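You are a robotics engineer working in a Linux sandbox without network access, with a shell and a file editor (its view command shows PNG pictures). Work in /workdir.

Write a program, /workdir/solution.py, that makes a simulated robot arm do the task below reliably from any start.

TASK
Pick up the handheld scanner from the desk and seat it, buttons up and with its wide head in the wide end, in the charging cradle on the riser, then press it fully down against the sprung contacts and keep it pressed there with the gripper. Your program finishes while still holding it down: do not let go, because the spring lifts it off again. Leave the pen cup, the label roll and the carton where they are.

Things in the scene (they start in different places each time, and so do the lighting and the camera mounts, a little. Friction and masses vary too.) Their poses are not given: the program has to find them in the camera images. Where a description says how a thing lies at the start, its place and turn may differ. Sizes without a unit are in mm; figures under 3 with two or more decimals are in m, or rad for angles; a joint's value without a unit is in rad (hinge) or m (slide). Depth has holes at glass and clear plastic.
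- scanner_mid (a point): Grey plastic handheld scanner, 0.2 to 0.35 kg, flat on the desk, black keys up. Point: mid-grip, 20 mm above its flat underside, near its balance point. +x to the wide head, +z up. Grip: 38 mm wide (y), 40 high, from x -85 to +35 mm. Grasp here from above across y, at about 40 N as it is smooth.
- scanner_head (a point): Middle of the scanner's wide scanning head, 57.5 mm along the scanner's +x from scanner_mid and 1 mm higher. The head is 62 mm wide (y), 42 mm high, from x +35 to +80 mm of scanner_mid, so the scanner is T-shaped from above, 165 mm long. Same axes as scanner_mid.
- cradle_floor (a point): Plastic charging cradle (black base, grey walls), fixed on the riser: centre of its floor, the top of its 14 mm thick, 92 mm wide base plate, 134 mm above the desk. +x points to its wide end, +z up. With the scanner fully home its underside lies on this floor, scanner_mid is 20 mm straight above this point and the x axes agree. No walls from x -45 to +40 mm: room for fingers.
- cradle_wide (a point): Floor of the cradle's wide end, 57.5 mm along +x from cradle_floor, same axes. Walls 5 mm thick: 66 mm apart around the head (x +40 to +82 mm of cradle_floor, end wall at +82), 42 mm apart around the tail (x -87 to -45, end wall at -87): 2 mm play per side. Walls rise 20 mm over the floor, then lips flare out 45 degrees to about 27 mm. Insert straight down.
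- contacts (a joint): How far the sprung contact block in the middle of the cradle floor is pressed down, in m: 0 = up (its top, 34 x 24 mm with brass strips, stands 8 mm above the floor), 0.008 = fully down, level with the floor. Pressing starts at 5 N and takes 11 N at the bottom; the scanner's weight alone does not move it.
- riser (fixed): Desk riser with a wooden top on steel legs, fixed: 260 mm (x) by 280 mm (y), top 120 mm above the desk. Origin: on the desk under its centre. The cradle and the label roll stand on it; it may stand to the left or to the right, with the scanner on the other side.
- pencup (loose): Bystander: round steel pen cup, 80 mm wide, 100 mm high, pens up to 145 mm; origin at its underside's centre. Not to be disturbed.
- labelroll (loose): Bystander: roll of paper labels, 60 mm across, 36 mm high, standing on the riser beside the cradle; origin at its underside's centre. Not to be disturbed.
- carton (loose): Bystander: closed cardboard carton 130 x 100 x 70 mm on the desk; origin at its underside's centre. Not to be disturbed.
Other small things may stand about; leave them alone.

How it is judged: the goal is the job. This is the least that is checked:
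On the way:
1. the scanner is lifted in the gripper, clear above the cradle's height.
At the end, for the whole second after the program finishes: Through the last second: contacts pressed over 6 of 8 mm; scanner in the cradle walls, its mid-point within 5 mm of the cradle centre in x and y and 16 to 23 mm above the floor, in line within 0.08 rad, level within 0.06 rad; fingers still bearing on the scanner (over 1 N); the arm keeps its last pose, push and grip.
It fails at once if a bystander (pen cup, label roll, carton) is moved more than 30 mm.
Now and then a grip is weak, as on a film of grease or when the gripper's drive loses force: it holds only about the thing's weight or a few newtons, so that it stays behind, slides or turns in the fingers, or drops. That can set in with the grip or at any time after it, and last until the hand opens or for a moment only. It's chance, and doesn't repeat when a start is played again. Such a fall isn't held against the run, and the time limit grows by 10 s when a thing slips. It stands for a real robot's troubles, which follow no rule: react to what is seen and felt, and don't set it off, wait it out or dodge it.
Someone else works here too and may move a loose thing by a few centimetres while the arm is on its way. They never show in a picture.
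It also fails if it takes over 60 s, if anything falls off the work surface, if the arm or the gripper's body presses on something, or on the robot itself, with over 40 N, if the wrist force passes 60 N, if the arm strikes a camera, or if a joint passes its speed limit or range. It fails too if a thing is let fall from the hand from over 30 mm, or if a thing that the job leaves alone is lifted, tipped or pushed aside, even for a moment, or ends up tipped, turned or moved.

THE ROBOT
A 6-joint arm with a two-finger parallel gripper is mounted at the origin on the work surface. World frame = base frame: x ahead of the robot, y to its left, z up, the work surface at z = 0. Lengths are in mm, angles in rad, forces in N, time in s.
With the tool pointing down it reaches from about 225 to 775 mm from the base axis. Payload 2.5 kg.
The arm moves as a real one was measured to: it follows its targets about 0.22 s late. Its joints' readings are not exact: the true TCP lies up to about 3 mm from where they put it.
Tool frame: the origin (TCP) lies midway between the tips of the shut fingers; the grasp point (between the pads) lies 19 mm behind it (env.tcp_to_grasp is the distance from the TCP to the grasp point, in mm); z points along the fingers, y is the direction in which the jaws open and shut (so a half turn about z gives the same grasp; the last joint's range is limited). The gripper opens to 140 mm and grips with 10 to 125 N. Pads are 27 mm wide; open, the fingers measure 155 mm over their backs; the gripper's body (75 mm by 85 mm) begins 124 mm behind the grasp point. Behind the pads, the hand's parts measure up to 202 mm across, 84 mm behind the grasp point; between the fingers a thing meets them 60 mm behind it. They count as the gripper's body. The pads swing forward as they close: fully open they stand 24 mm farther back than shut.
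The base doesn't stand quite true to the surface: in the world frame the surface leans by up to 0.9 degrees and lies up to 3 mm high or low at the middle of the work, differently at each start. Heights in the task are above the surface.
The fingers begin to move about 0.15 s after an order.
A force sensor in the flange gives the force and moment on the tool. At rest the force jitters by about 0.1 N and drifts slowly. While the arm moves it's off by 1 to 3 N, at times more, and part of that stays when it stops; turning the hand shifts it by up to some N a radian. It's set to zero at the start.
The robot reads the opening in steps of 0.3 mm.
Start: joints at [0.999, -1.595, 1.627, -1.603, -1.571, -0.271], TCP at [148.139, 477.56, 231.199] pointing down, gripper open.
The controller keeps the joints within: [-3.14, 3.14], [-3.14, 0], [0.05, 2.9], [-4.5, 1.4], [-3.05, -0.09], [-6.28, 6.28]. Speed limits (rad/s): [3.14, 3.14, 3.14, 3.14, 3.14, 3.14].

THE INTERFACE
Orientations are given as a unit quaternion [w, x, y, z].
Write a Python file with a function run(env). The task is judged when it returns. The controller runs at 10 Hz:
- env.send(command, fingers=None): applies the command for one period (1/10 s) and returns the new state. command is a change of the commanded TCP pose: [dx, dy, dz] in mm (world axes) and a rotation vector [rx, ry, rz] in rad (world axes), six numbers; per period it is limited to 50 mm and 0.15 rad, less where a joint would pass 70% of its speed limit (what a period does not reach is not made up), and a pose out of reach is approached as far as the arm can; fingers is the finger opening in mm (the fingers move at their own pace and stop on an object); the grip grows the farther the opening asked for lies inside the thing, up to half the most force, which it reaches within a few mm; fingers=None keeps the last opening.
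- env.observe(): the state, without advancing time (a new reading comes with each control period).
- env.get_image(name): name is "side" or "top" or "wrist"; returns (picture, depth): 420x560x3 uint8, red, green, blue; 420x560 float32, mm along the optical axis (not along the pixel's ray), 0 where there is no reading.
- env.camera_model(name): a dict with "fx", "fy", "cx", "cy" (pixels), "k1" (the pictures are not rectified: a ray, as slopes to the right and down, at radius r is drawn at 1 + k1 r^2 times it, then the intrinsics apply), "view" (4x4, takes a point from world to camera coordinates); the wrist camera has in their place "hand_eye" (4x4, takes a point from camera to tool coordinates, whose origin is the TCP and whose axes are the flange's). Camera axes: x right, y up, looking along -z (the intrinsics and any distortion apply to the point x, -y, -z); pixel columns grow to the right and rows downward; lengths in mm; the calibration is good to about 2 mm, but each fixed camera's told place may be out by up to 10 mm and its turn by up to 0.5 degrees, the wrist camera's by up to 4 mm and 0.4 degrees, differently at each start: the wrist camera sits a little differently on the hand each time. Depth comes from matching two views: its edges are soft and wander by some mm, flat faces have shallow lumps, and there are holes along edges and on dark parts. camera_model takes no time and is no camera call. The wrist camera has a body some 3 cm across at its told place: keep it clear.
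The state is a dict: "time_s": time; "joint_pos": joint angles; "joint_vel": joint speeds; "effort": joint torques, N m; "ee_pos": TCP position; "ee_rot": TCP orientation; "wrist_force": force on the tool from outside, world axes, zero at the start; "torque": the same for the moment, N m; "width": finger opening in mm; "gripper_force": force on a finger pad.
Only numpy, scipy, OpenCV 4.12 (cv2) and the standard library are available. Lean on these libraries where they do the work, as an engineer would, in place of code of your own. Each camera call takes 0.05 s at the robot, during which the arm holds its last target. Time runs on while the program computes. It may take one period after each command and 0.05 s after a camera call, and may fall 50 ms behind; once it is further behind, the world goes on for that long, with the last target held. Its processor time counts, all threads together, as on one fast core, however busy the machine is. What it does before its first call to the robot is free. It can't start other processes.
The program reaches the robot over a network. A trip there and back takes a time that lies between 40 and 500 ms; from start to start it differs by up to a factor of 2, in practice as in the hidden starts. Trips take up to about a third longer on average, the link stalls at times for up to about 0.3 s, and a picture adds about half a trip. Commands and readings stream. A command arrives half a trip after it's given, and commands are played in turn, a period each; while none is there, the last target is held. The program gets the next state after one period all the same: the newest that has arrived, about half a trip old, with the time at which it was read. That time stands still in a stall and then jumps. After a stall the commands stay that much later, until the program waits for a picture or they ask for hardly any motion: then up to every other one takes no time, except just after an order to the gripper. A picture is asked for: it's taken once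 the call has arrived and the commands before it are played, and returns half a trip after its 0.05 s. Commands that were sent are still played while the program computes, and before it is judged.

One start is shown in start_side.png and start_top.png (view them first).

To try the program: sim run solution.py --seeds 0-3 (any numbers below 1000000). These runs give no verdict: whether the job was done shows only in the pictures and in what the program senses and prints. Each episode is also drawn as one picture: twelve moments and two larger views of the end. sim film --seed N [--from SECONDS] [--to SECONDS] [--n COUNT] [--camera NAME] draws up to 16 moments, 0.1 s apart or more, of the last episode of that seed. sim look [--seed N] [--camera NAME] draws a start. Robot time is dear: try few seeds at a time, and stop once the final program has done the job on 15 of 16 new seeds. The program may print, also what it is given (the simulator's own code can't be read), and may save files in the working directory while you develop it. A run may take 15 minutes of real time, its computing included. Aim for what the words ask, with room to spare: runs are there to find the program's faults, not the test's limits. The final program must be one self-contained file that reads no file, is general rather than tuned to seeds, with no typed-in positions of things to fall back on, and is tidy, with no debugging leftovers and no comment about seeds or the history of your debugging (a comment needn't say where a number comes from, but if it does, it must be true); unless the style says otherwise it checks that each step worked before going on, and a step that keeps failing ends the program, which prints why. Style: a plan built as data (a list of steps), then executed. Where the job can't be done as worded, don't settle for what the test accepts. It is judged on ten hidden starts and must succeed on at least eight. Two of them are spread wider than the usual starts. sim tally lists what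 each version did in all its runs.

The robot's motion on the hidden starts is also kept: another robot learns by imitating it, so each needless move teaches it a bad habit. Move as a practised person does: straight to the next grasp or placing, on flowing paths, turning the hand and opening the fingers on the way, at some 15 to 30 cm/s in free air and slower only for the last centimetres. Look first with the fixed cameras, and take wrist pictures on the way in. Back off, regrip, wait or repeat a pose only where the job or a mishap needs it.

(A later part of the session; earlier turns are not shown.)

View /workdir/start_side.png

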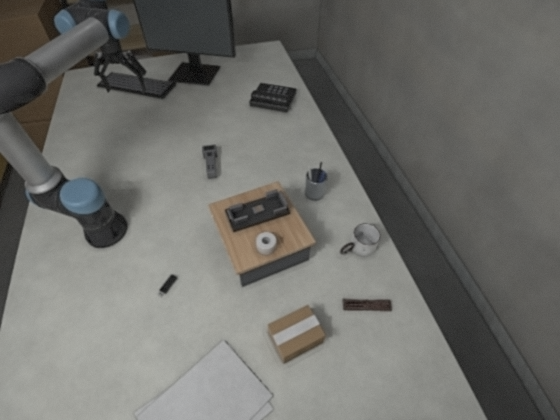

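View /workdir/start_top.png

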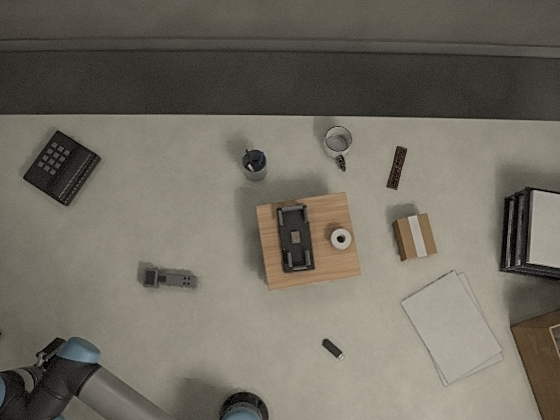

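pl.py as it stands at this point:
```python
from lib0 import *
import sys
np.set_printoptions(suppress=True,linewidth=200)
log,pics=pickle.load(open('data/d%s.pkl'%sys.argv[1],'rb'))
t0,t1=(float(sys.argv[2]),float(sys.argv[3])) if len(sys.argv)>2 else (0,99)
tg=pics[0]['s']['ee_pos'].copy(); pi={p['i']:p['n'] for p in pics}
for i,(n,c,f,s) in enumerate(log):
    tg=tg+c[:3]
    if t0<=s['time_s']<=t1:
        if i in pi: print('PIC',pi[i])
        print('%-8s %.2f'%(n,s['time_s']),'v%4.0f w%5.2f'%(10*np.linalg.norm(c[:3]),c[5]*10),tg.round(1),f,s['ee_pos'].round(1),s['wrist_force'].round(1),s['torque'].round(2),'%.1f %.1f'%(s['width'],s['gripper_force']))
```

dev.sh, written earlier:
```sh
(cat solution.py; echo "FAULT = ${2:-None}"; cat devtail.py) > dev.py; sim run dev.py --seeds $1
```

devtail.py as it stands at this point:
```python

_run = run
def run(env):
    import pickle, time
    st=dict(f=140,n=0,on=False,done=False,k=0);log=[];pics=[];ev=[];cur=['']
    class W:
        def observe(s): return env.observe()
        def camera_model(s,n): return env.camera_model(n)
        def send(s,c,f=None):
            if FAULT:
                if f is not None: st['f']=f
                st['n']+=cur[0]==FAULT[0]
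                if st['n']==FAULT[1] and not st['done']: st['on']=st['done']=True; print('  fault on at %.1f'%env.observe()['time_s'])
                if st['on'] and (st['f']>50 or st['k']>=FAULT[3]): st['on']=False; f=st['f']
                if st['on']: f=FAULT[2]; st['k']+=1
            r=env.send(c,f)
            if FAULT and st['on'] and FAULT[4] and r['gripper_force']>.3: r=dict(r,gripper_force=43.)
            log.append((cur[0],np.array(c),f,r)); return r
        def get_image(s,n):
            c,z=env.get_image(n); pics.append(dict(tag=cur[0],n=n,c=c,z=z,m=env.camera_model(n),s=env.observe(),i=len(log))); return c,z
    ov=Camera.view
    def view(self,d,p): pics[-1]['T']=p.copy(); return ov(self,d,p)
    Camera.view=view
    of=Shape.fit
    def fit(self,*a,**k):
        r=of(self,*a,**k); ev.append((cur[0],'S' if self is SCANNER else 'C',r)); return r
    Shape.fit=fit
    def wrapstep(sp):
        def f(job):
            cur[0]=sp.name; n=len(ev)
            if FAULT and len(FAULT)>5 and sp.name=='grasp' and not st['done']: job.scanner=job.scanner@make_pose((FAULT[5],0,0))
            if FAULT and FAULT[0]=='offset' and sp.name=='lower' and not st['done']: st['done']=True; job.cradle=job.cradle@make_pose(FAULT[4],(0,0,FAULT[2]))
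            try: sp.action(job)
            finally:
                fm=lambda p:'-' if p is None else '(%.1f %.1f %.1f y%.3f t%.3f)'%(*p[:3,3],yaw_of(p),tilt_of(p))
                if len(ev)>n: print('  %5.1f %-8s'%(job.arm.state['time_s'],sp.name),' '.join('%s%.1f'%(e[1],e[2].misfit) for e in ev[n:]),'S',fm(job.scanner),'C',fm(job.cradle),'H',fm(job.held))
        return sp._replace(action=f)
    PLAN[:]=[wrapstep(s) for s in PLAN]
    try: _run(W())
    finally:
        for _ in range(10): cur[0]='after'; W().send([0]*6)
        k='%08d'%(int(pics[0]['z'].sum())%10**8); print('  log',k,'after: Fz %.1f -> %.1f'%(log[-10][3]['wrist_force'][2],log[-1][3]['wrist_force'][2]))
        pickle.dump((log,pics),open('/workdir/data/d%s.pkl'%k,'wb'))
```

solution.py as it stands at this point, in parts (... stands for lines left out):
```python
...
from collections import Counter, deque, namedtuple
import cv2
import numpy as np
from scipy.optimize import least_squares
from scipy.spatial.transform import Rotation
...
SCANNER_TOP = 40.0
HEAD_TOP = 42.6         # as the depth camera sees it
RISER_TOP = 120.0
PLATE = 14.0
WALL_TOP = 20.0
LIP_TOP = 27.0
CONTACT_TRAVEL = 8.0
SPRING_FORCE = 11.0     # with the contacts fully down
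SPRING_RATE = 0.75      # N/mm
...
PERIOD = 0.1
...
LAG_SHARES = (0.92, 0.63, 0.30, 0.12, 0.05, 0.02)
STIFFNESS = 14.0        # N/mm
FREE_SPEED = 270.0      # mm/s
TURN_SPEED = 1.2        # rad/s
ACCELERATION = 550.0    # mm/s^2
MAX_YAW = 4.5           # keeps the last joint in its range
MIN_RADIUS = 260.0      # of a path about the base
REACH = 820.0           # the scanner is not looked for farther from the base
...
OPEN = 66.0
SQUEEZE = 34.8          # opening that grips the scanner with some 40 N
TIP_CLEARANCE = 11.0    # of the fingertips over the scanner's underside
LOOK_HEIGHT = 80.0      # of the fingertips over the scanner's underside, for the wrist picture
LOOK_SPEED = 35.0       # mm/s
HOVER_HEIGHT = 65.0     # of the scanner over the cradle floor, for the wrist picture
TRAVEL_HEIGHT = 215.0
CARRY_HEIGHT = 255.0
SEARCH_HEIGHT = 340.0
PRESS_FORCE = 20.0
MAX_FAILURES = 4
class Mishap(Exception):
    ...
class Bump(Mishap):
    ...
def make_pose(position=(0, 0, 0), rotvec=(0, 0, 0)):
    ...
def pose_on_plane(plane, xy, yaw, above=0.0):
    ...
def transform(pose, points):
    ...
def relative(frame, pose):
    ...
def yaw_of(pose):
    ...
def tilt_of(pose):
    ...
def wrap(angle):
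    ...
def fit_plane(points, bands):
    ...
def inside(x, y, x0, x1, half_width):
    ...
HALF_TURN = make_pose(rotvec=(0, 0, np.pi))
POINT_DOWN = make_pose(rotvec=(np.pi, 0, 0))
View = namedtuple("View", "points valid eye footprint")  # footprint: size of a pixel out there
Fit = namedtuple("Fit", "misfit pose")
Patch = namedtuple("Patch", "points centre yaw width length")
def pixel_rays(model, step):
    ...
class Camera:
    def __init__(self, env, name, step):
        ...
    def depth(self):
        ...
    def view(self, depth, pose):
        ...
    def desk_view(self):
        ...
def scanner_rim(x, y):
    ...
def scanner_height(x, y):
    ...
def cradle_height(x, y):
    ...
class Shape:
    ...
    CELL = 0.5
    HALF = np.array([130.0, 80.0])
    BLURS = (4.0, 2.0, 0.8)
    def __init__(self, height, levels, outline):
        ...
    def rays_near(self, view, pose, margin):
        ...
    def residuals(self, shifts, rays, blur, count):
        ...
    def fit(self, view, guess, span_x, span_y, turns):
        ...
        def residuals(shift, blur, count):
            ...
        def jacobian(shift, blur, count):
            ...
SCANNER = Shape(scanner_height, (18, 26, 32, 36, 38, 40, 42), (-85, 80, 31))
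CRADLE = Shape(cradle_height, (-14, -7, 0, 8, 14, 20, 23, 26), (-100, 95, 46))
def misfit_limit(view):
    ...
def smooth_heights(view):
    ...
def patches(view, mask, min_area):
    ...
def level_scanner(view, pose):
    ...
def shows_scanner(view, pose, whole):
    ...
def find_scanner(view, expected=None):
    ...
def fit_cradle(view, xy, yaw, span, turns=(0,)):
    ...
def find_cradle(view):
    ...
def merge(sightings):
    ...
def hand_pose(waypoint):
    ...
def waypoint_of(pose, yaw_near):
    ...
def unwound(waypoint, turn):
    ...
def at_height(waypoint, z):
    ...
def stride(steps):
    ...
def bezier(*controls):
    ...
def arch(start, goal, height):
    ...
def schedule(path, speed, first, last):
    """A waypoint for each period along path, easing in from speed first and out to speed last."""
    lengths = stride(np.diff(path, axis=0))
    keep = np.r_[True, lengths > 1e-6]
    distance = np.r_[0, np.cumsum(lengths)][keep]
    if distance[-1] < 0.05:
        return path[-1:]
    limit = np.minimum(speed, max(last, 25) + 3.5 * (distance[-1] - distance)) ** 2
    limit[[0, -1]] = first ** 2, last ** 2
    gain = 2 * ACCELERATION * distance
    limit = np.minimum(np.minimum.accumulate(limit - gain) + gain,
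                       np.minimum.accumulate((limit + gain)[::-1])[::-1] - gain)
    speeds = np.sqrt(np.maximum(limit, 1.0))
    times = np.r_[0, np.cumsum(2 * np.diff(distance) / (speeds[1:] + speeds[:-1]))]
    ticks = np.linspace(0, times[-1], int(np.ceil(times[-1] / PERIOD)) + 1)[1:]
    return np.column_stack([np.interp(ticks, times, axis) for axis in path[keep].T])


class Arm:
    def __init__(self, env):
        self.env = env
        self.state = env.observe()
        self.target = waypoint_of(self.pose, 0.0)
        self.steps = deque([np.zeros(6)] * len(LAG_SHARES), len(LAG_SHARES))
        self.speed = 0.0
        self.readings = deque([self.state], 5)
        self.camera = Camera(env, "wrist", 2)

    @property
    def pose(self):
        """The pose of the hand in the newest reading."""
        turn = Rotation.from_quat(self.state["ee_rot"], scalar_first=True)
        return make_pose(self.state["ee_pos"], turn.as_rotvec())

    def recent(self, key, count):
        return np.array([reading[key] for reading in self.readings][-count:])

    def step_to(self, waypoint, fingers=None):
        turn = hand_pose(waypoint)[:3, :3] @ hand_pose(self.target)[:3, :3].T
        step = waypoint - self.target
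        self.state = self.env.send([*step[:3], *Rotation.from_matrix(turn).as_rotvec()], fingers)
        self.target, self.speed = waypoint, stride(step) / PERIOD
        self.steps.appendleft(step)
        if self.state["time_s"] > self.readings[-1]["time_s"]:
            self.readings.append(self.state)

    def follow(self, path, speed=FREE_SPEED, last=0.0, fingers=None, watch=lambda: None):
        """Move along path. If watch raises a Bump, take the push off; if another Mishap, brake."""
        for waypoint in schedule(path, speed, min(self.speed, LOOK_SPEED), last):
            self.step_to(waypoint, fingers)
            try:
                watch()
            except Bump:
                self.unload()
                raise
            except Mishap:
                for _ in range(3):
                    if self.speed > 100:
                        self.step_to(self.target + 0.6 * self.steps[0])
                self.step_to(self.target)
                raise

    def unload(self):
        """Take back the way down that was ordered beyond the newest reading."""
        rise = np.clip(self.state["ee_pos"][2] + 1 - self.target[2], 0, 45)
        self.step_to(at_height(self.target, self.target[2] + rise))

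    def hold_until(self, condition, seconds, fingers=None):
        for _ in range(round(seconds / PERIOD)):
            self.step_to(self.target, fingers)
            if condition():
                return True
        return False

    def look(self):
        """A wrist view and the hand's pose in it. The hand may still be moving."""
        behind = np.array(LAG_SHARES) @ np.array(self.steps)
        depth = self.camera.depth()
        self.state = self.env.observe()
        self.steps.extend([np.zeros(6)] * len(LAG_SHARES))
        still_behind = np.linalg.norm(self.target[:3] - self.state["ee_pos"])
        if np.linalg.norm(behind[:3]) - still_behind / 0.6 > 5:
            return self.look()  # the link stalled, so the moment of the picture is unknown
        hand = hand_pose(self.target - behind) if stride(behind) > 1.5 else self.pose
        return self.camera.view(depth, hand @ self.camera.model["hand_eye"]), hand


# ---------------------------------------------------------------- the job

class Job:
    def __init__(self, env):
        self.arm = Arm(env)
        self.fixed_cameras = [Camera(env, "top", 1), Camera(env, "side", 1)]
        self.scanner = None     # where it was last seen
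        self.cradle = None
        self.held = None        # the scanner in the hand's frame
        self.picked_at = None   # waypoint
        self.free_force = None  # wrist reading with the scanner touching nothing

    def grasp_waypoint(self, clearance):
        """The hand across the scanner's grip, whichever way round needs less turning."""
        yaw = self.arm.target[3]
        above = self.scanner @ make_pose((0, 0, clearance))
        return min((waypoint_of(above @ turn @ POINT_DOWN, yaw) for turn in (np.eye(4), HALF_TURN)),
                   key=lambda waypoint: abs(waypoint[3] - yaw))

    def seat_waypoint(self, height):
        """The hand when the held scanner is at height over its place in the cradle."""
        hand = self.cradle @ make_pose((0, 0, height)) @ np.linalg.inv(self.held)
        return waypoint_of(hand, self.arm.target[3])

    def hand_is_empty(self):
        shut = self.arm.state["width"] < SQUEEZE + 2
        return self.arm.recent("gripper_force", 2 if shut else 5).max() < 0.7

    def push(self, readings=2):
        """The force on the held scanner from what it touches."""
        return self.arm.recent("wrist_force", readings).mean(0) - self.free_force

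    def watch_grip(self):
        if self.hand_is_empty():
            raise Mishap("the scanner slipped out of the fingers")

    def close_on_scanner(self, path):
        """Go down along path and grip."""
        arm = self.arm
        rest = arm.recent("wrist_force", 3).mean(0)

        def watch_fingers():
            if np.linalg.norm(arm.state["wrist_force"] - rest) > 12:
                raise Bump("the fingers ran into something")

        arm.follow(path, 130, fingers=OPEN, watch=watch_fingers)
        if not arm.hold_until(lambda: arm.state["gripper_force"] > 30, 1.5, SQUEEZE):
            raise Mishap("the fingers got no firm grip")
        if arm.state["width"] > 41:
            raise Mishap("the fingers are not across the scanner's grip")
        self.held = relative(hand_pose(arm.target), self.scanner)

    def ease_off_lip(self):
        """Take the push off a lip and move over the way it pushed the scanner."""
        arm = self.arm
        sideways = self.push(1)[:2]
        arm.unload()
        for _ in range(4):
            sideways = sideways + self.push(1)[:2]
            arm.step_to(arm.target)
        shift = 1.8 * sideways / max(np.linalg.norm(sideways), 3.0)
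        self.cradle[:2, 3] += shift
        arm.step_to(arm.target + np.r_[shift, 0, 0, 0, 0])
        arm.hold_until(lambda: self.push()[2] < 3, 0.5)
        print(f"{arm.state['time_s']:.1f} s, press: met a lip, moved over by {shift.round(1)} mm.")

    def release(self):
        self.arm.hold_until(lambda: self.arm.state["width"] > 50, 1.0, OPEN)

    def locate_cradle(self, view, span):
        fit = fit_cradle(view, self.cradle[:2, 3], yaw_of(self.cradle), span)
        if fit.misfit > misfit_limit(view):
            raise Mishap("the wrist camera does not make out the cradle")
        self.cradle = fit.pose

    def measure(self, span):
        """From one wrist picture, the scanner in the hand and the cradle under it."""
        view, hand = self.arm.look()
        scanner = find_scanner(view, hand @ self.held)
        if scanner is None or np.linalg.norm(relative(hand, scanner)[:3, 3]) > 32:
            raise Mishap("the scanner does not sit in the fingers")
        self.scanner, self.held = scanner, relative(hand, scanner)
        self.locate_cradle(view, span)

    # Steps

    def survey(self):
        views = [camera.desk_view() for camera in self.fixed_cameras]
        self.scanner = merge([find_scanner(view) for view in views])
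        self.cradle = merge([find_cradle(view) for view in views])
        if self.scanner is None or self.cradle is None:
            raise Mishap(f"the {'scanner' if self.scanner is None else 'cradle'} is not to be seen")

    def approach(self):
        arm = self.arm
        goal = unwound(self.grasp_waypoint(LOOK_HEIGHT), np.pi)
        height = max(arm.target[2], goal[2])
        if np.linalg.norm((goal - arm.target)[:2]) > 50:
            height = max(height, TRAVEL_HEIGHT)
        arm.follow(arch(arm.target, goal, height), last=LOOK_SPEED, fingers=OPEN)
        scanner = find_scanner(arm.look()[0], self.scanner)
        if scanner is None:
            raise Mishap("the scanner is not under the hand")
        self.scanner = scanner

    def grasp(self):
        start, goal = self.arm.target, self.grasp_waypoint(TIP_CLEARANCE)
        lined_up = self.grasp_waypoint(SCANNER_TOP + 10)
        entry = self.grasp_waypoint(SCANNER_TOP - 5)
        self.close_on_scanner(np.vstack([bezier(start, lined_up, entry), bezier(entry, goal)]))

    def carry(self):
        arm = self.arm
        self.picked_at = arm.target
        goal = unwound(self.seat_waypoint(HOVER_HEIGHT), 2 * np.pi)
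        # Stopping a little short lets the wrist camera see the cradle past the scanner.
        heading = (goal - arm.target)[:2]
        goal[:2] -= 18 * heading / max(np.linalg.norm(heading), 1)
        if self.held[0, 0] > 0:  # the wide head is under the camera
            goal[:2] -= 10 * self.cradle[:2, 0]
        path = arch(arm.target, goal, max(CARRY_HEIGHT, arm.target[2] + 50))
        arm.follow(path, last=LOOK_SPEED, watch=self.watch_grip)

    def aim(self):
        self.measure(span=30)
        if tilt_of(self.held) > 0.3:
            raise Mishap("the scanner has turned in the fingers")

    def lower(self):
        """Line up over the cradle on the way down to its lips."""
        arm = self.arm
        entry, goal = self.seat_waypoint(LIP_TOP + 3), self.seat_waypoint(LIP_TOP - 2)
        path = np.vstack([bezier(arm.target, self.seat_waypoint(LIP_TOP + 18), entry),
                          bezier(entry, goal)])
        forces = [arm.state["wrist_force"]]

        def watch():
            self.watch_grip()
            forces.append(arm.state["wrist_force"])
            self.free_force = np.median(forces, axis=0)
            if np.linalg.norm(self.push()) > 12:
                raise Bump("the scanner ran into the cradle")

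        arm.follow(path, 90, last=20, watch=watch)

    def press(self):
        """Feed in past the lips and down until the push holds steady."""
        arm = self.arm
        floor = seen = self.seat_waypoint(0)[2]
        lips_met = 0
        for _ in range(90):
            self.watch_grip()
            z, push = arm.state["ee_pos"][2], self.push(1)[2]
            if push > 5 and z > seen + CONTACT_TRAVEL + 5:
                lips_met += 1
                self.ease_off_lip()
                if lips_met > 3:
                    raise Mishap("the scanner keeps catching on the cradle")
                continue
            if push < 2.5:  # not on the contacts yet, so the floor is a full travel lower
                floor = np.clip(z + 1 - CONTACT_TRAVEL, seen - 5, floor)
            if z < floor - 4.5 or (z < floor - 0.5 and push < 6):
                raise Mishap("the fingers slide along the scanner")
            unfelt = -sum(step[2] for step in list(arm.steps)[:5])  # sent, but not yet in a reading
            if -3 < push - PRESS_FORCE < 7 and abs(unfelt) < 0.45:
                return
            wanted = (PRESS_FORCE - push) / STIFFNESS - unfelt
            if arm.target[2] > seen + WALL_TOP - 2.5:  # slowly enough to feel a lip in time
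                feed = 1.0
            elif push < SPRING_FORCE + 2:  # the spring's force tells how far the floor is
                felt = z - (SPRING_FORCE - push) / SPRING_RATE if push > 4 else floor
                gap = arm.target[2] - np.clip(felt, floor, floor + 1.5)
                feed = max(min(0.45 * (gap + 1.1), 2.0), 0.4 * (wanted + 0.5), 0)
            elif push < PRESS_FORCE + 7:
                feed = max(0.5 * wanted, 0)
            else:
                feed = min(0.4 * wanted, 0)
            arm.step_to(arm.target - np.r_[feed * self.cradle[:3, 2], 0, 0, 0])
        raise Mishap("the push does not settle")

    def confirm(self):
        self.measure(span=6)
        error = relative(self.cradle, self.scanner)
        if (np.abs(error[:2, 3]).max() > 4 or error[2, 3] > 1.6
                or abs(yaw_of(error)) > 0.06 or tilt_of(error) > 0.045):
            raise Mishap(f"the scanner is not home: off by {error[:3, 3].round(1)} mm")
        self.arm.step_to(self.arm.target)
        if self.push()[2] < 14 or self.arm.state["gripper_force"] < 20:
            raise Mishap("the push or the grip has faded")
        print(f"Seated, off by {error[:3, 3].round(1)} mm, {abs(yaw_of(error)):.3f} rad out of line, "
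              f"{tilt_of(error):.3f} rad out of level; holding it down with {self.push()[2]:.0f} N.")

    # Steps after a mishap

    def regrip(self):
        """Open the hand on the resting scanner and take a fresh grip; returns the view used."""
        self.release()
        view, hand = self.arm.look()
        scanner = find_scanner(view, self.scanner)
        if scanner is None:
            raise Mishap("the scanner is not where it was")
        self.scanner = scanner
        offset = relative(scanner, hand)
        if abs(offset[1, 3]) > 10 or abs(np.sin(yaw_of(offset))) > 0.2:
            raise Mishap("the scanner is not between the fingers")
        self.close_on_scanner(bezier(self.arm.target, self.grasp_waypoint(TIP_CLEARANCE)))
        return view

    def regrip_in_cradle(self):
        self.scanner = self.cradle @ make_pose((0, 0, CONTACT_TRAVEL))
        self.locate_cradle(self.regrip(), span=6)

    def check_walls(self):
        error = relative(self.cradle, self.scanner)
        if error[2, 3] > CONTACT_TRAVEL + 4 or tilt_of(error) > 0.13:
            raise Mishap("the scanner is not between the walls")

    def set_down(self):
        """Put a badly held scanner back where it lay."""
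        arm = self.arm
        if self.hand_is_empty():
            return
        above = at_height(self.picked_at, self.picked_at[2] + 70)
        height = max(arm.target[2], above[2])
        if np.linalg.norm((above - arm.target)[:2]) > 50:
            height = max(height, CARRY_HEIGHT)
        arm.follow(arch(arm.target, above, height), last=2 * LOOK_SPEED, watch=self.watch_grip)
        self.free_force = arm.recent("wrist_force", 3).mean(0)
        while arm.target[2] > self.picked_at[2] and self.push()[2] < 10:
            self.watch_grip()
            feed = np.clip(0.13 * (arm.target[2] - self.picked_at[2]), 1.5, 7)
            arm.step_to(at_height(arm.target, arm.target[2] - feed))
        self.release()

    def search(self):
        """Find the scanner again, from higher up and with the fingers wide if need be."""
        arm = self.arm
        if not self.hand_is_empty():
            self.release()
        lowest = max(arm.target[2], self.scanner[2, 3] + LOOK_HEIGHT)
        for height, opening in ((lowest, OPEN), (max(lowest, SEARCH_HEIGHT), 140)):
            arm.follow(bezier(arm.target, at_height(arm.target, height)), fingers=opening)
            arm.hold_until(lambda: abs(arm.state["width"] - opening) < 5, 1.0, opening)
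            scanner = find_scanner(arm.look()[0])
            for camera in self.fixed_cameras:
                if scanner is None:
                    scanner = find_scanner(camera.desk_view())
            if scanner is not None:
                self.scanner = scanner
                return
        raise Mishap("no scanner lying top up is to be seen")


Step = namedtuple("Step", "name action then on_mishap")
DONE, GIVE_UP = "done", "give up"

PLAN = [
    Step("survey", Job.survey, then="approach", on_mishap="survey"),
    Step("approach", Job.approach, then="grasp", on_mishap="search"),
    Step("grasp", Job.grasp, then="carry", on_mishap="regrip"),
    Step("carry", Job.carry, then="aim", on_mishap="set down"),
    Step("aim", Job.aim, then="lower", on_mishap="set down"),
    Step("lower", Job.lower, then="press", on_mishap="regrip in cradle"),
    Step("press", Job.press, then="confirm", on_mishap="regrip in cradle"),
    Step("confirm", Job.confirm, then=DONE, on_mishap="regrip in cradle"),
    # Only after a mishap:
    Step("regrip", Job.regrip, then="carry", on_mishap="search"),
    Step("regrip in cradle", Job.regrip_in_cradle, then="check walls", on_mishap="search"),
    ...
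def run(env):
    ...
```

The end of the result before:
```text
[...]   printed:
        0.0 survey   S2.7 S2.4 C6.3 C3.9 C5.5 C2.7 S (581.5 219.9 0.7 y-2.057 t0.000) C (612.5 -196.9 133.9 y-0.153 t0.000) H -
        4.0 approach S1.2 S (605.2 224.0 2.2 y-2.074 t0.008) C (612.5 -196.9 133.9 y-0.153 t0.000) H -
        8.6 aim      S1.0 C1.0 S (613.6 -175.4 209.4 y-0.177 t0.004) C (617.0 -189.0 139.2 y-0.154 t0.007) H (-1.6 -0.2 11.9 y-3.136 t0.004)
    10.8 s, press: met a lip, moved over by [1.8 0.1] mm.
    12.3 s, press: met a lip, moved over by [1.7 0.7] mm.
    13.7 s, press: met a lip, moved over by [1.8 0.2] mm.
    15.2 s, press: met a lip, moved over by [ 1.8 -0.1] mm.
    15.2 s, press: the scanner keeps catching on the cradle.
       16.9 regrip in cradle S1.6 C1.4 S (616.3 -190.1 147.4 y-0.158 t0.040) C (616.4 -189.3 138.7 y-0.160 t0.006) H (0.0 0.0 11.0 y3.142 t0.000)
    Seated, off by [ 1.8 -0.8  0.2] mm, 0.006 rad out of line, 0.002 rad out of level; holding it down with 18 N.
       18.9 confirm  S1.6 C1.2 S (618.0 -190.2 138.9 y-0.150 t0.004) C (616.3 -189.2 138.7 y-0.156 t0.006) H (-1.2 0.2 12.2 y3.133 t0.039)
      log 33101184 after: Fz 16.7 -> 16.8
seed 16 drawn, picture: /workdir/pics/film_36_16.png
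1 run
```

```bash
cd /workdir; python3 pl.py 33101184 9.4 15.3; python3 - <<'E'
s=open('devtail.py').read()
s=s.replace("            if FAULT and st['on'] and FAULT[4]","            if abs(r['wrist_force'][2])>25 or (cur[0]=='press' and len(log)%2==0): pickle.dump((log+[(cur[0],np.array(c),f,r)],[dict(p,c=0,z=0) for p in pics]),open('/workdir/data/dlast.pk','wb'))\n            if FAULT and st['on'] and FAULT[4]")
open('devtail.py','w').write(s)
E
bash dev.sh 102 "('offset',9,0.02,0,(3.5,0,-1))"; cp data/dlast.pk data/dlast.pkl; python3 pl.py last 10.8 17; rm data/dlast.pkl
```

```text
press    9.49 v  10 w 0.00 [ 609.8 -191.1  175. ] None [ 610.2 -188.6  191.6] [ 2.1  2.8 -2.3] [ 0.11 -0.11  0.03] 36.3 41.8
press    9.59 v  10 w 0.00 [ 609.9 -191.1  174. ] None [ 609.9 -189.9  186.4] [ 2.3  3.4 -2.2] [ 0.14 -0.11  0.03] 36.3 41.8
press    9.69 v  10 w 0.00 [ 609.9 -191.1  173. ] None [ 609.8 -190.5  182.1] [ 2.   3.1 -2.2] [ 0.15 -0.12  0.03] 36.3 41.8
press    9.79 v  10 w 0.00 [ 609.9 -191.1  172. ] None [ 609.8 -190.8  178.8] [ 2.4  3.3 -2.4] [ 0.14 -0.15  0.03] 36.3 41.8
press    9.87 v  10 w 0.00 [ 609.9 -191.1  171. ] None [ 609.7 -190.9  177. ] [ 2.7  3.  -2.1] [ 0.14 -0.14  0.02] 36.3 41.8
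press    9.98 v  10 w 0.00 [ 609.9 -191.1  170. ] None [ 609.8 -191.   175.2] [ 3.9  3.1 -0. ] [ 0.15 -0.37  0.01] 36.3 41.9
press    10.08 v  10 w 0.00 [ 609.9 -191.1  169. ] None [ 610.1 -191.1  174.4] [5.4 3.  3.4] [ 0.17 -0.72  0.  ] 36.3 42.3
press    10.20 v  64 w 0.00 [ 609.9 -191.1  175.4] None [ 610.5 -191.2  173.6] [7.5 2.9 7.1] [ 0.16 -1.12 -0.01] 36.3 42.7
press    10.30 v   0 w 0.00 [ 609.9 -191.1  175.4] None [ 610.7 -191.2  172.9] [8.7 2.8 8.7] [ 0.27 -1.43 -0.06] 36.3 42.8
press    10.39 v   0 w 0.00 [ 609.9 -191.1  175.4] None [ 611.  -191.2  172.3] [ 9.1  4.5 13.6] [ 0.63 -1.49  0.11] 36.3 43.3
press    10.49 v   0 w 0.00 [ 609.9 -191.1  175.4] None [ 611.1 -191.2  172.2] [10.4  4.1 11.1] [ 0.5  -1.97  0.18] 36.3 43.1
press    10.59 v   0 w 0.00 [ 609.9 -191.1  175.4] None [ 610.9 -191.2  173.3] [8.9 2.5 1.6] [-0.15 -2.24  0.02] 36.3 42.2
press    10.69 v  18 w 0.00 [ 611.7 -191.   175.4] None [ 610.3 -191.1  174.2] [ 5.2  2.6 -1. ] [ 0.02 -0.88  0.02] 36.3 42.0
press    10.78 v   0 w 0.00 [ 611.7 -191.   175.4] None [ 609.9 -191.   174.7] [ 3.5  3.  -2. ] [ 0.11 -0.38  0.01] 36.3 41.9
press    10.90 v  10 w 0.00 [ 611.7 -191.   174.4] None [ 610.  -190.9  175. ] [ 2.2  3.4 -2. ] [ 0.16 -0.1   0.02] 36.3 41.8
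press    10.99 v  10 w 0.00 [ 611.7 -191.   173.4] None [ 610.6 -191.   175. ] [ 2.1  3.3 -2.2] [ 0.16 -0.12  0.03] 36.3 41.8
press    11.10 v  10 w 0.00 [ 611.7 -191.   172.4] None [ 611.1 -191.   175. ] [ 2.3  3.  -2.7] [ 0.15 -0.12  0.03] 36.3 41.8
press    11.18 v  10 w 0.00 [ 611.7 -191.   171.4] None [ 611.3 -191.   174.6] [ 2.4  3.3 -2.7] [ 0.14 -0.12  0.03] 36.3 41.8
press    11.29 v  10 w 0.00 [ 611.7 -191.   170.4] None [ 611.5 -191.   173.9] [ 2.8  3.2 -2.9] [ 0.14 -0.13  0.02] 36.3 41.8
press    11.39 v  10 w 0.00 [ 611.7 -191.1  169.4] None [ 611.6 -191.   173. ] [ 3.7  3.5 -1.4] [ 0.16 -0.29  0.01] 36.3 41.8
press    11.50 v  10 w 0.00 [ 611.7 -191.1  168.4] None [ 611.9 -191.1  172.3] [4.5 3.5 2.6] [ 0.25 -0.58  0.05] 36.3 42.3
press    11.60 v  20 w 0.00 [ 611.7 -191.1  166.4] None [ 612.2 -191.   171.8] [5.5 4.7 7.2] [ 0.63 -0.79  0.15] 36.3 42.7
press    11.70 v  64 w 0.00 [ 611.7 -191.1  172.8] None [ 612.6 -191.   171.3] [ 6.1  5.8 12. ] [ 1.02 -0.97  0.23] 36.3 43.2
press    11.78 v   0 w 0.00 [ 611.7 -191.1  172.8] None [ 612.8 -190.9  170.9] [ 6.4  7.1 17.1] [ 1.4  -1.03  0.28] 36.3 43.6
press    11.90 v   0 w 0.00 [ 611.7 -191.1  172.8] None [ 613.2 -190.7  170.1] [13.1  5.4  9.9] [ 1.05 -2.84  0.34] 36.3 43.0
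press    12.00 v   0 w 0.00 [ 611.7 -191.1  172.8] None [ 612.9 -190.8  171.1] [11.2  4.6  2.9] [ 0.47 -2.86  0.26] 36.3 42.4
press    12.10 v   0 w 0.00 [ 611.7 -191.1  172.8] None [ 612.3 -191.   171.9] [6.2 3.1 0.2] [ 0.1  -1.38  0.02] 36.3 42.1
press    12.19 v  18 w 0.00 [ 613.4 -190.4  172.8] None [ 612.  -191.1  172.3] [ 4.7  3.2 -0.8] [ 0.08 -0.92  0.02] 36.3 42.0
press    12.30 v   0 w 0.00 [ 613.4 -190.4  172.8] None [ 611.9 -191.1  172.6] [ 4.1  3.1 -1.4] [ 0.08 -0.69  0.03] 36.3 42.0
press    12.40 v  10 w 0.00 [ 613.4 -190.4  171.8] None [ 611.9 -191.   172.6] [ 2.6  2.8 -1.5] [ 0.   -0.29  0.07] 36.3 41.9
press    12.49 v  10 w 0.00 [ 613.4 -190.4  170.8] None [ 612.3 -190.7  172.5] [ 2.3  3.3 -2.3] [ 0.16 -0.13  0.03] 36.3 41.8
press    12.59 v  10 w 0.00 [ 613.4 -190.4  169.8] None [ 612.8 -190.4  172.4] [ 2.2  3.3 -2.4] [ 0.15 -0.12  0.04] 36.3 41.8
press    12.59 v  10 w 0.00 [ 613.4 -190.4  168.8] None [ 612.8 -190.4  172.4] [ 2.2  3.3 -2.4] [ 0.15 -0.12  0.04] 36.3 41.8
press    12.80 v  10 w 0.00 [ 613.4 -190.4  167.8] None [ 613.2 -190.4  171.2] [ 3.4  2.9 -1.2] [ 0.14 -0.3   0.03] 36.3 41.9
press    12.90 v  20 w 0.00 [ 613.4 -190.4  165.8] None [ 613.5 -190.4  170.7] [4.5 3.4 1.7] [ 0.21 -0.56  0.03] 36.3 42.1
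press    12.99 v  20 w 0.00 [ 613.4 -190.4  163.8] None [ 613.8 -190.5  170.1] [6.1 3.2 4.6] [ 0.26 -0.77  0.02] 36.3 42.4
press    13.10 v  73 w 0.00 [ 613.4 -190.4  171.1] None [ 614.  -190.5  169.4] [ 6.3  4.  10. ] [ 0.54 -0.58 -0.04] 36.3 43.0
press    13.20 v   0 w 0.00 [ 613.4 -190.4  171.1] None [ 614.4 -190.4  168.3] [ 9.8  4.7 10.3] [ 0.84 -1.71 -0.03] 36.3 43.0
press    13.30 v   0 w 0.00 [ 613.4 -190.4  171.1] None [ 614.6 -190.4  167.4] [11.7  4.   9.8] [ 0.68 -2.29 -0.03] 36.3 43.1
press    13.39 v   0 w 0.00 [ 613.4 -190.4  171.1] None [ 614.4 -190.3  168.5] [9.5 3.7 1.2] [ 0.42 -2.25 -0.02] 36.3 42.2
press    13.50 v   0 w 0.00 [ 613.4 -190.4  171.1] None [ 613.6 -190.3  169.7] [ 4.1  2.8 -1.7] [ 0.1  -0.48  0.  ] 36.3 42.0
press    13.60 v  18 w 0.00 [ 615.2 -190.2  171.1] None [ 613.3 -190.4  170.3] [ 3.   2.9 -2.1] [ 0.13 -0.15  0.02] 36.3 41.9
press    13.66 v   0 w 0.00 [ 615.2 -190.2  171.1] None [ 613.3 -190.4  170.5] [ 3.1  3.  -2.3] [ 0.13 -0.15  0.01] 36.3 41.9
press    13.79 v  10 w 0.00 [ 615.2 -190.2  170.1] None [ 613.4 -190.4  170.7] [ 2.6  2.9 -2.4] [ 0.13 -0.12  0.01] 36.3 41.9
press    13.90 v  10 w 0.00 [ 615.2 -190.2  169.1] None [ 614.1 -190.3  170.8] [ 2.6  2.9 -2.4] [ 0.14 -0.14  0.02] 36.3 41.9
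press    14.00 v  10 w 0.00 [ 615.2 -190.2  168.1] None [ 614.6 -190.2  170.7] [ 2.5  2.6 -2.3] [ 0.14 -0.14  0.02] 36.3 41.9
press    14.08 v  20 w 0.00 [ 615.2 -190.3  166.1] None [ 614.9 -190.2  170.4] [ 2.7  3.  -2.5] [ 0.13 -0.14  0.01] 36.3 41.9
press    14.20 v  20 w 0.00 [ 615.2 -190.3  164.1] None [ 615.  -190.2  169.6] [ 2.6  3.2 -2.4] [ 0.15 -0.12  0.02] 36.3 41.9
press    14.30 v  20 w 0.00 [ 615.2 -190.3  162.1] None [ 615.1 -190.2  168.8] [ 2.4  3.2 -2.5] [ 0.14 -0.13  0.03] 36.3 41.9
press    14.38 v  20 w 0.00 [ 615.3 -190.3  160.1] None [ 615.2 -190.2  167.9] [ 3.8  3.2 -0.2] [ 0.17 -0.36  0.02] 36.3 42.0
press    14.50 v  20 w 0.00 [ 615.3 -190.3  158.1] None [ 615.6 -190.3  166.5] [5.2 4.  7.6] [ 0.48 -0.36 -0.06] 36.3 42.8
press    14.58 v  94 w 0.00 [ 615.3 -190.3  167.5] None [ 615.9 -190.4  165.3] [7.7 3.4 8.1] [ 0.34 -1.14 -0.05] 36.3 43.0
press    14.70 v   0 w 0.00 [ 615.3 -190.3  167.5] None [ 616.4 -190.5  163.4] [10.8  2.7  9.2] [ 0.12 -2.18 -0.02] 36.3 43.1
press    14.80 v   0 w 0.00 [ 615.3 -190.3  167.5] None [ 616.7 -190.5  162. ] [13.5  1.7  9.2] [-0.06 -2.9  -0.02] 36.3 43.2
press    14.90 v   0 w 0.00 [ 615.3 -190.3  167.5] None [ 616.3 -190.4  163.6] [7.  2.9 0.3] [ 0.02 -1.51  0.01] 36.3 42.3
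press    14.98 v   0 w 0.00 [ 615.3 -190.3  167.5] None [ 615.3 -190.2  164.9] [ 2.4  3.2 -2.5] [ 0.15 -0.1   0.03] 36.3 42.1
press    15.09 v  18 w 0.00 [ 617.1 -190.4  167.5] None [ 615.2 -190.2  166.2] [ 2.7  3.3 -2.5] [ 0.14 -0.13  0.02] 36.3 42.1
press    15.20 v   0 w 0.00 [ 617.1 -190.4  167.5] None [ 615.1 -190.2  166.8] [ 2.3  3.3 -2.5] [ 0.13 -0.12  0.03] 36.3 42.1
regrip in cradle 15.29 v   0 w 0.00 [ 617.1 -190.4  167.5] 66.0 [ 615.2 -190.2  167.1] [ 2.6  3.2 -3.1] [ 0.13 -0.1   0.02] 36.3 42.1
seed 102: stopped at 15.02 s: the force at the wrist passed 60 N (15.02 s, 0.29 s of it while the program computed)
  peaks (forces smoothed over 0.04 s; joint_speed as a share of its limit): {'wrist_N': 60.76, 'joint_speed': 0.26}; upsets: ['scanner was moved 26 mm at 4.0 s']
  printed:
        0.0 survey   S2.8 S2.7 C6.1 C4.0 C5.3 C3.1 S (564.8 -216.3 -0.6 y0.334 t0.000) C (402.6 185.3 134.4 y-0.071 t0.000) H -
        5.0 approach S1.5 S (540.2 -205.6 -7.3 y0.353 t0.006) C (402.6 185.3 134.4 y-0.071 t0.000) H -
       10.0 aim      S1.3 C1.2 S (399.5 165.6 210.2 y-0.064 t0.002) C (402.1 186.3 130.4 y-0.055 t0.007) H (-0.5 -0.1 11.4 y-0.003 t0.002)
    12.3 s, press: met a lip, moved over by [-1.8  0.1] mm.
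    13.9 s, press: met a lip, moved over by [-1.8  0. ] mm.
seed 102 drawn, picture: /workdir/pics/film_37_102.png
1 run
lower    10.89 v  27 w 0.00 [406.  185.8 165.7] None [404.5 182.5 183.9] [ 0.7  0.5 -2.4] [ 0.02 -0.04  0.  ] 36.6 45.8
press    10.99 v  10 w 0.00 [406.  185.8 164.7] None [405.1 184.2 178. ] [ 0.3  0.8 -2.4] [ 0.02 -0.02  0.01] 36.6 45.8
press    11.11 v  10 w 0.00 [406.  185.8 163.7] None [405.6 185.2 172.7] [ 0.2  1.  -2.4] [ 0.01 -0.04  0.01] 36.6 45.8
press    11.20 v  10 w 0.00 [406.  185.8 162.7] None [405.7 185.5 169.4] [ 0.9  0.7 -2.3] [ 0.   -0.03  0.  ] 36.6 45.8
press    11.30 v  10 w 0.00 [406.  185.9 161.7] None [405.7 185.7 166.9] [ 0.4  0.7 -2.4] [-0.   -0.02 -0.  ] 36.6 45.8
press    11.41 v  10 w 0.00 [406.  185.9 160.7] None [405.8 185.8 165.1] [ 0.3  0.4 -2.6] [-0.   -0.03  0.01] 36.6 45.8
press    11.50 v  10 w 0.00 [406.  185.9 159.7] None [405.8 185.8 163.9] [ 0.2  0.5 -1.9] [-0.03  0.08 -0.01] 36.6 45.9
press    11.59 v  10 w 0.00 [406.  185.9 158.7] None [405.8 185.9 163.1] [-4.7  1.   4.9] [-0.15  1.2  -0.12] 36.6 46.6
press    11.70 v  53 w 0.00 [406.  185.9 164.1] None [405.7 185.9 162.3] [-10.4   0.6  12.1] [-0.31  2.6  -0.23] 36.6 47.3
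press    11.73 v   0 w 0.00 [406.  185.9 164.1] None [405.6 185.9 162. ] [-10.3   1.2  11.8] [-0.15  2.74 -0.19] 36.6 47.2
press    11.73 v   0 w 0.00 [406.  185.9 164.1] None [405.6 185.9 162. ] [-10.3   1.2  11.8] [-0.15  2.74 -0.19] 36.6 47.2
press    12.00 v   0 w 0.00 [406.  185.9 164.1] None [405.3 186.  161.2] [-5.8  1.2  1.4] [ 0.15  1.81 -0.08] 36.6 46.4
press    12.11 v   0 w 0.00 [406.  185.9 164.1] None [405.8 185.9 162.6] [ 0.1  0.4 -2.6] [-0.   -0.04 -0.  ] 36.6 46.0
press    12.19 v  18 w 0.00 [404.2 186.  164.1] None [405.8 185.9 163.2] [ 0.5  0.1 -2.8] [-0.01 -0.02 -0.01] 36.6 46.0
press    12.30 v   0 w 0.00 [404.2 186.  164.1] None [405.8 185.9 163.6] [ 0.4  0.4 -2.8] [-0.   -0.03 -0.  ] 36.6 46.0
press    12.38 v  10 w 0.00 [404.2 186.  163.1] None [405.8 185.9 163.7] [ 0.5  0.  -2.9] [-0.01 -0.04 -0.  ] 36.6 46.0
press    12.50 v  10 w 0.00 [404.2 186.  162.1] None [405.3 185.9 163.8] [ 0.2  0.4 -3. ] [ 0.   -0.03 -0.01] 36.6 46.0
press    12.61 v  10 w 0.00 [404.2 186.  161.1] None [404.6 185.9 163.8] [ 0.2  0.7 -2.8] [-0.01 -0.02  0.  ] 36.6 46.0
press    12.70 v  10 w 0.00 [404.2 186.  160.1] None [404.3 185.9 163.5] [ 0.2  0.6 -2.6] [-0.   -0.02 -0.  ] 36.6 46.0
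press    12.80 v  10 w 0.00 [404.2 186.  159.1] None [404.1 186.  162.9] [ 0.2  0.4 -2.6] [-0.   -0.02  0.  ] 36.6 46.0
press    12.88 v  10 w 0.00 [404.2 186.  158.1] None [404.1 186.  162.1] [ 0.1  0.4 -2.6] [ 0.01 -0.03  0.  ] 36.6 46.0
press    13.00 v  20 w 0.00 [404.2 186.  156.1] None [404.1 186.  161.1] [ 0.4  0.5 -2.7] [ 0.   -0.03  0.01] 36.6 46.0
press    13.10 v  20 w 0.00 [404.2 186.  154.1] None [404.1 186.  160.1] [-1.8  0.8  0.8] [-0.04  0.47 -0.04] 36.6 46.3
press    13.19 v  20 w 0.00 [404.2 186.1 152.1] None [404.  186.1 159.4] [-6.6  0.6  7.6] [-0.18  1.61 -0.14] 36.6 46.9
press    13.30 v  84 w 0.00 [404.2 186.1 160.5] None [403.8 186.1 158.3] [-11.3   0.6  11.8] [-0.21  3.01 -0.18] 36.6 47.4
press    13.41 v   0 w 0.00 [404.2 186.1 160.5] None [403.4 186.2 156.4] [-15.    0.4  12.2] [-0.18  4.24 -0.23] 36.6 47.6
press    13.47 v   0 w 0.00 [404.2 186.1 160.5] None [403.2 186.2 155.1] [-16.8   0.4  12.6] [-0.16  4.73 -0.22] 36.6 47.8
press    13.61 v   0 w 0.00 [404.2 186.1 160.5] None [403.4 186.2 156. ] [-2.7  1.  -1.2] [ 0.03  0.87 -0.04] 36.6 46.6
press    13.66 v   0 w 0.00 [404.2 186.1 160.5] None [403.9 186.1 157.2] [ 0.3  0.4 -2.6] [-0.02 -0.08  0.  ] 36.6 46.3
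press    13.80 v  18 w 0.00 [402.4 186.1 160.5] None [404.1 186.1 159.3] [ 0.2  0.6 -2.8] [-0.   -0.02  0.  ] 36.6 46.3
press    13.91 v   0 w 0.00 [402.4 186.1 160.5] None [404.1 186.  159.9] [ 0.3  0.6 -2.8] [-0.   -0.02  0.  ] 36.6 46.3
press    13.98 v  10 w 0.00 [402.4 186.1 159.5] None [404.1 186.  160.1] [ 0.4  0.8 -2.7] [-0.   -0.04 -0.  ] 36.6 46.3
press    14.07 v  10 w 0.00 [402.4 186.1 158.5] None [403.7 186.  160.2] [ 0.4  0.6 -2.7] [-0.01 -0.04  0.01] 36.6 46.3
press    14.20 v  10 w 0.00 [402.4 186.1 157.5] None [402.8 186.  160.2] [ 0.2  0.7 -3. ] [-0.01 -0.01  0.01] 36.6 46.3
press    14.30 v  20 w 0.00 [402.4 186.1 155.5] None [402.5 186.1 159.9] [ 0.3  0.6 -3.2] [-0.   -0.02  0.  ] 36.6 46.3
press    14.39 v  20 w 0.00 [402.4 186.1 153.5] None [402.4 186.1 159.3] [ 0.3  0.2 -2.9] [-0.01 -0.02  0.  ] 36.6 46.3
press    14.49 v  20 w 0.00 [402.4 186.1 151.5] None [402.3 186.1 158.4] [ 0.6  0.6 -2.6] [-0.   -0.02 -0.  ] 36.6 46.3
press    14.61 v  20 w 0.00 [402.5 186.1 149.5] None [402.3 186.1 157. ] [ 0.9  0.5 -2.7] [-0.   -0.02  0.  ] 36.6 46.3
press    14.71 v  20 w 0.00 [402.5 186.1 147.5] None [402.3 186.1 155.3] [ 0.4  0.6 -2.6] [-0.01 -0.01  0.  ] 36.6 46.3
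press    14.80 v  20 w 0.00 [402.5 186.2 145.5] None [402.3 186.2 153.9] [-8.   0.7 10.5] [-0.18  1.94 -0.15] 36.6 47.5
press    14.88 v  95 w 0.00 [402.5 186.2 154.9] None [402.1 186.2 152.5] [-11.2   0.2  11. ] [-0.21  2.95 -0.23] 36.6 47.7
```

```bash
cd /workdir; python3 - <<'E'
s=open('solution.py').read()
def rep(a,b):
    global s
    assert s.count(a)==1,a
    s=s.replace(a,b)
a=s.index('    def press(self)'); b=s.index('    def confirm')
s=s[:a]+'''    def enter(self):
        """Feed in between the walls, slowly enough past their tops to feel a lip in time."""
        arm = self.arm
        floor = self.seat_waypoint(0)[2]
        for _ in range(40):
            if arm.state["ee_pos"][2] < floor + CONTACT_TRAVEL + 6:
                return
            self.watch_grip()
            if self.push(1)[2] > 4.5:
                arm.unload()
                raise Mishap("the scanner met a lip")
            gap = arm.target[2] - floor
            self.feed(1.0 if gap > WALL_TOP - 4 else easing(gap))
        raise Mishap("the hand does not come down")

    def press(self):
        """Feed down until the push holds steady."""
        arm = self.arm
        floor = seen = self.seat_waypoint(0)[2]
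        for _ in range(70):
            z, push = arm.state["ee_pos"][2], self.push(1)[2]
            if push < 2.5:  # not on the contacts yet, so the floor is a full travel lower
                floor = np.clip(z + 1 - CONTACT_TRAVEL, seen - 5, floor)
            if z < floor - 4.5 or (z < floor - 0.5 and push < 6):
                raise Mishap("the fingers slide along the scanner")
            unfelt = -sum(step[2] for step in list(arm.steps)[:5])  # sent, but not yet in a reading
            if -3 < push - PRESS_FORCE < 7 and abs(unfelt) < 0.45:
                return
            wanted = (PRESS_FORCE - push) / STIFFNESS - unfelt
            if push < SPRING_FORCE + 2:  # the spring's force tells how far off the floor is
                felt = z - (SPRING_FORCE - push) / SPRING_RATE if push > 4 else floor
                gap = arm.target[2] - np.clip(felt, floor, floor + 1.5)
                self.feed(max(easing(gap), 0.4 * (wanted + 0.5)))
            elif push < PRESS_FORCE + 7 and wanted > -1.5:
                self.feed(max(0.5 * wanted, 0))
            else:
                self.feed(min(0.4 * wanted, 0))
        raise Mishap("the push does not settle")

'''+s[b:]
a=s.index('    def ease_off_lip'); b=s.index('    def release')
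s=s[:a]+'''    def feed(self, depth):
        """One period straight down into the cradle."""
        self.arm.step_to(self.arm.target - np.r_[depth * self.cradle[:3, 2], 0, 0, 0])

'''+s[b:]
rep('''class Job:
''','''def easing(gap):
    """Feed for one period that comes to rest about a millimetre beyond gap."""
    return np.clip(0.45 * (gap + 1.1), 0, 2.0)


class Job:
''')
rep('''    def regrip(self):''','''    def back_off(self):
        """Rise clear of the lips for a fresh look: touching one turns the scanner in the fingers."""
        self.watch_grip()
        arm = self.arm
        clear = at_height(arm.target, self.seat_waypoint(LIP_TOP + 25)[2])
        arm.follow(bezier(arm.target, clear), 90, watch=self.watch_grip)

    def regrip(self):''')
rep('''Job.lower, then="press", on_mishap="regrip in cradle"),
''','''Job.lower, then="enter", on_mishap="back off"),
    Step("enter", Job.enter, then="press", on_mishap="back off"),
''')
rep('''    # Only after a mishap:
''','''    # Only after a mishap:
    Step("back off", Job.back_off, then="aim", on_mishap="regrip in cradle"),
''')
open('solution.py','w').write(s)
E
bash dev.sh 102 "('offset',9,0.02,0,(3.5,0,-1))"; bash dev.sh 16 "('offset',9,0.0,0,(-5,-3.5,0))";  bash dev.sh 17 "('offset',9,0.0,0,(2.3,0,0))"; bash dev.sh 18 "('offset',9,0.0,0,(0,5.5,0))"
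```

```text
seed 102: ran (18.97 s, 0.39 s of it while the program computed)
  peaks (forces smoothed over 0.04 s; joint_speed as a share of its limit): {'wrist_N': 19.79, 'joint_speed': 0.26}; upsets: ['scanner was moved 26 mm at 4.0 s']
  printed:
        0.0 survey   S2.8 S2.7 C6.1 C4.0 C5.3 C3.1 S (564.8 -216.3 -0.6 y0.334 t0.000) C (402.6 185.3 134.4 y-0.071 t0.000) H -
        5.0 approach S1.5 S (540.2 -205.6 -7.3 y0.353 t0.006) C (402.6 185.3 134.4 y-0.071 t0.000) H -
       10.0 aim      S1.3 C1.2 S (399.5 165.6 210.2 y-0.064 t0.002) C (402.1 186.3 130.4 y-0.055 t0.007) H (-0.5 -0.1 11.4 y-0.003 t0.002)
    11.7 s, enter: the scanner met a lip.
       12.7 aim      S1.4 C1.1 S (406.6 185.8 175.1 y-0.036 t0.030) C (402.0 185.2 130.5 y-0.063 t0.007) H (0.6 0.1 11.3 y-0.001 t0.027)
    Seated, off by [ 0.8 -0.8  0.4] mm, 0.015 rad out of line, 0.003 rad out of level; holding it down with 21 N.
       16.5 confirm  S1.7 C1.8 S (402.4 185.0 130.7 y-0.069 t0.009) C (401.6 185.8 130.4 y-0.054 t0.007) H (0.5 0.4 11.2 y0.004 t0.024)
      log 20503424 after: Fz 19.4 -> 19.5
seed 102 drawn, picture: /workdir/pics/film_38_102.png
1 run
seed 16: ran (17.97 s, 0.42 s of it while the program computed)
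  peaks (forces smoothed over 0.04 s; joint_speed as a share of its limit): {'wrist_N': 16.99, 'joint_speed': 0.51}; upsets: ['scanner was moved 20 mm at 2.8 s']
  printed:
        0.0 survey   S2.7 S2.4 C6.3 C3.9 C5.5 C2.7 S (581.5 219.9 0.7 y-2.057 t0.000) C (612.5 -196.9 133.9 y-0.153 t0.000) H -
        4.0 approach S1.2 S (605.2 224.0 2.2 y-2.074 t0.008) C (612.5 -196.9 133.9 y-0.153 t0.000) H -
        8.6 aim      S1.0 C1.0 S (613.6 -175.4 209.4 y-0.177 t0.004) C (617.0 -189.0 139.2 y-0.154 t0.007) H (-1.6 -0.2 11.9 y-3.136 t0.004)
    10.2 s, enter: the scanner met a lip.
       11.2 aim      S1.0 C0.9 S (610.9 -191.7 185.1 y-0.153 t0.008) C (616.4 -188.9 138.9 y-0.157 t0.006) H (-1.1 -0.3 11.9 y-3.136 t0.009)
    Seated, off by [-0.2  0.5  0.3] mm, 0.005 rad out of line, 0.004 rad out of level; holding it down with 18 N.
       15.5 confirm  S1.7 C1.3 S (616.0 -188.6 138.9 y-0.152 t0.004) C (616.1 -189.2 138.6 y-0.158 t0.005) H (-0.3 0.1 11.8 y-3.141 t0.014)
      log 33101184 after: Fz 16.3 -> 16.4
seed 16 drawn, picture: /workdir/pics/film_39_16.png
1 run
seed 17: ran (16.79 s, 0.37 s of it while the program computed)
  peaks (forces smoothed over 0.04 s; joint_speed as a share of its limit): {'wrist_N': 16.43, 'joint_speed': 0.3}
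  printed:
        0.0 survey   S3.0 S2.2 C6.1 C3.7 C5.1 C3.0 S (582.8 -244.7 -0.7 y-3.019 t0.000) C (561.8 150.2 134.2 y-0.163 t0.000) H -
        4.8 approach S1.4 S (599.4 -246.4 2.8 y-3.016 t0.012) C (561.8 150.2 134.2 y-0.163 t0.000) H -
       10.1 aim      S1.0 C1.0 S (565.2 128.4 209.1 y-0.190 t0.006) C (567.5 149.2 141.9 y-0.165 t0.018) H (-1.5 -0.3 12.1 y-3.140 t0.006)
    Seated, off by [2.4 0.5 0.1] mm, 0.010 rad out of line, 0.001 rad out of level; holding it down with 18 N.
       14.4 confirm  S1.7 C1.2 S (569.8 148.9 141.3 y-0.172 t0.019) C (567.3 148.8 141.2 y-0.161 t0.018) H (-1.1 -0.4 12.0 y-3.133 t0.007)
      log 24305408 after: Fz 16.0 -> 15.9
seed 17 drawn, picture: /workdir/pics/film_40_17.png
1 run
seed 18: ran (17.32 s, 0.43 s of it while the program computed)
  peaks (forces smoothed over 0.04 s; joint_speed as a share of its limit): {'wrist_N': 19.48, 'joint_speed': 0.39}; upsets: ['scanner was moved 35 mm at 3.0 s']
  printed:
        0.0 survey   S3.2 S2.4 C6.5 C3.7 C5.3 C2.7 S (551.5 238.5 -0.1 y-0.565 t0.000) C (533.7 -133.4 133.5 y-0.167 t0.000) H -
        3.8 approach S1.3 S (581.7 252.0 5.3 y-0.566 t0.013) C (533.7 -133.4 133.5 y-0.167 t0.000) H -
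        8.5 aim      S1.0 C1.0 S (537.4 -114.4 198.0 y-0.171 t0.002) C (535.2 -139.9 136.8 y-0.162 t0.016) H (-1.4 1.1 11.9 y-3.137 t0.002)
    10.0 s, enter: the scanner met a lip.
       10.8 aim      S1.0 C0.9 S (535.6 -134.7 182.6 y-0.163 t0.017) C (535.0 -139.5 138.0 y-0.161 t0.016) H (-1.3 1.0 11.9 y-3.136 t0.005)
    Seated, off by [ 0.  -0.3  0.2] mm, 0.003 rad out of line, 0.002 rad out of level; holding it down with 20 N.
       14.9 confirm  S1.7 C1.2 S (534.9 -139.6 137.9 y-0.159 t0.015) C (534.9 -139.3 137.7 y-0.163 t0.015) H (-0.7 0.9 11.8 y-3.137 t0.004)
      log 13949216 after: Fz 18.6 -> 18.6
seed 18 drawn, picture: /workdir/pics/film_41_18.png
1 run
```

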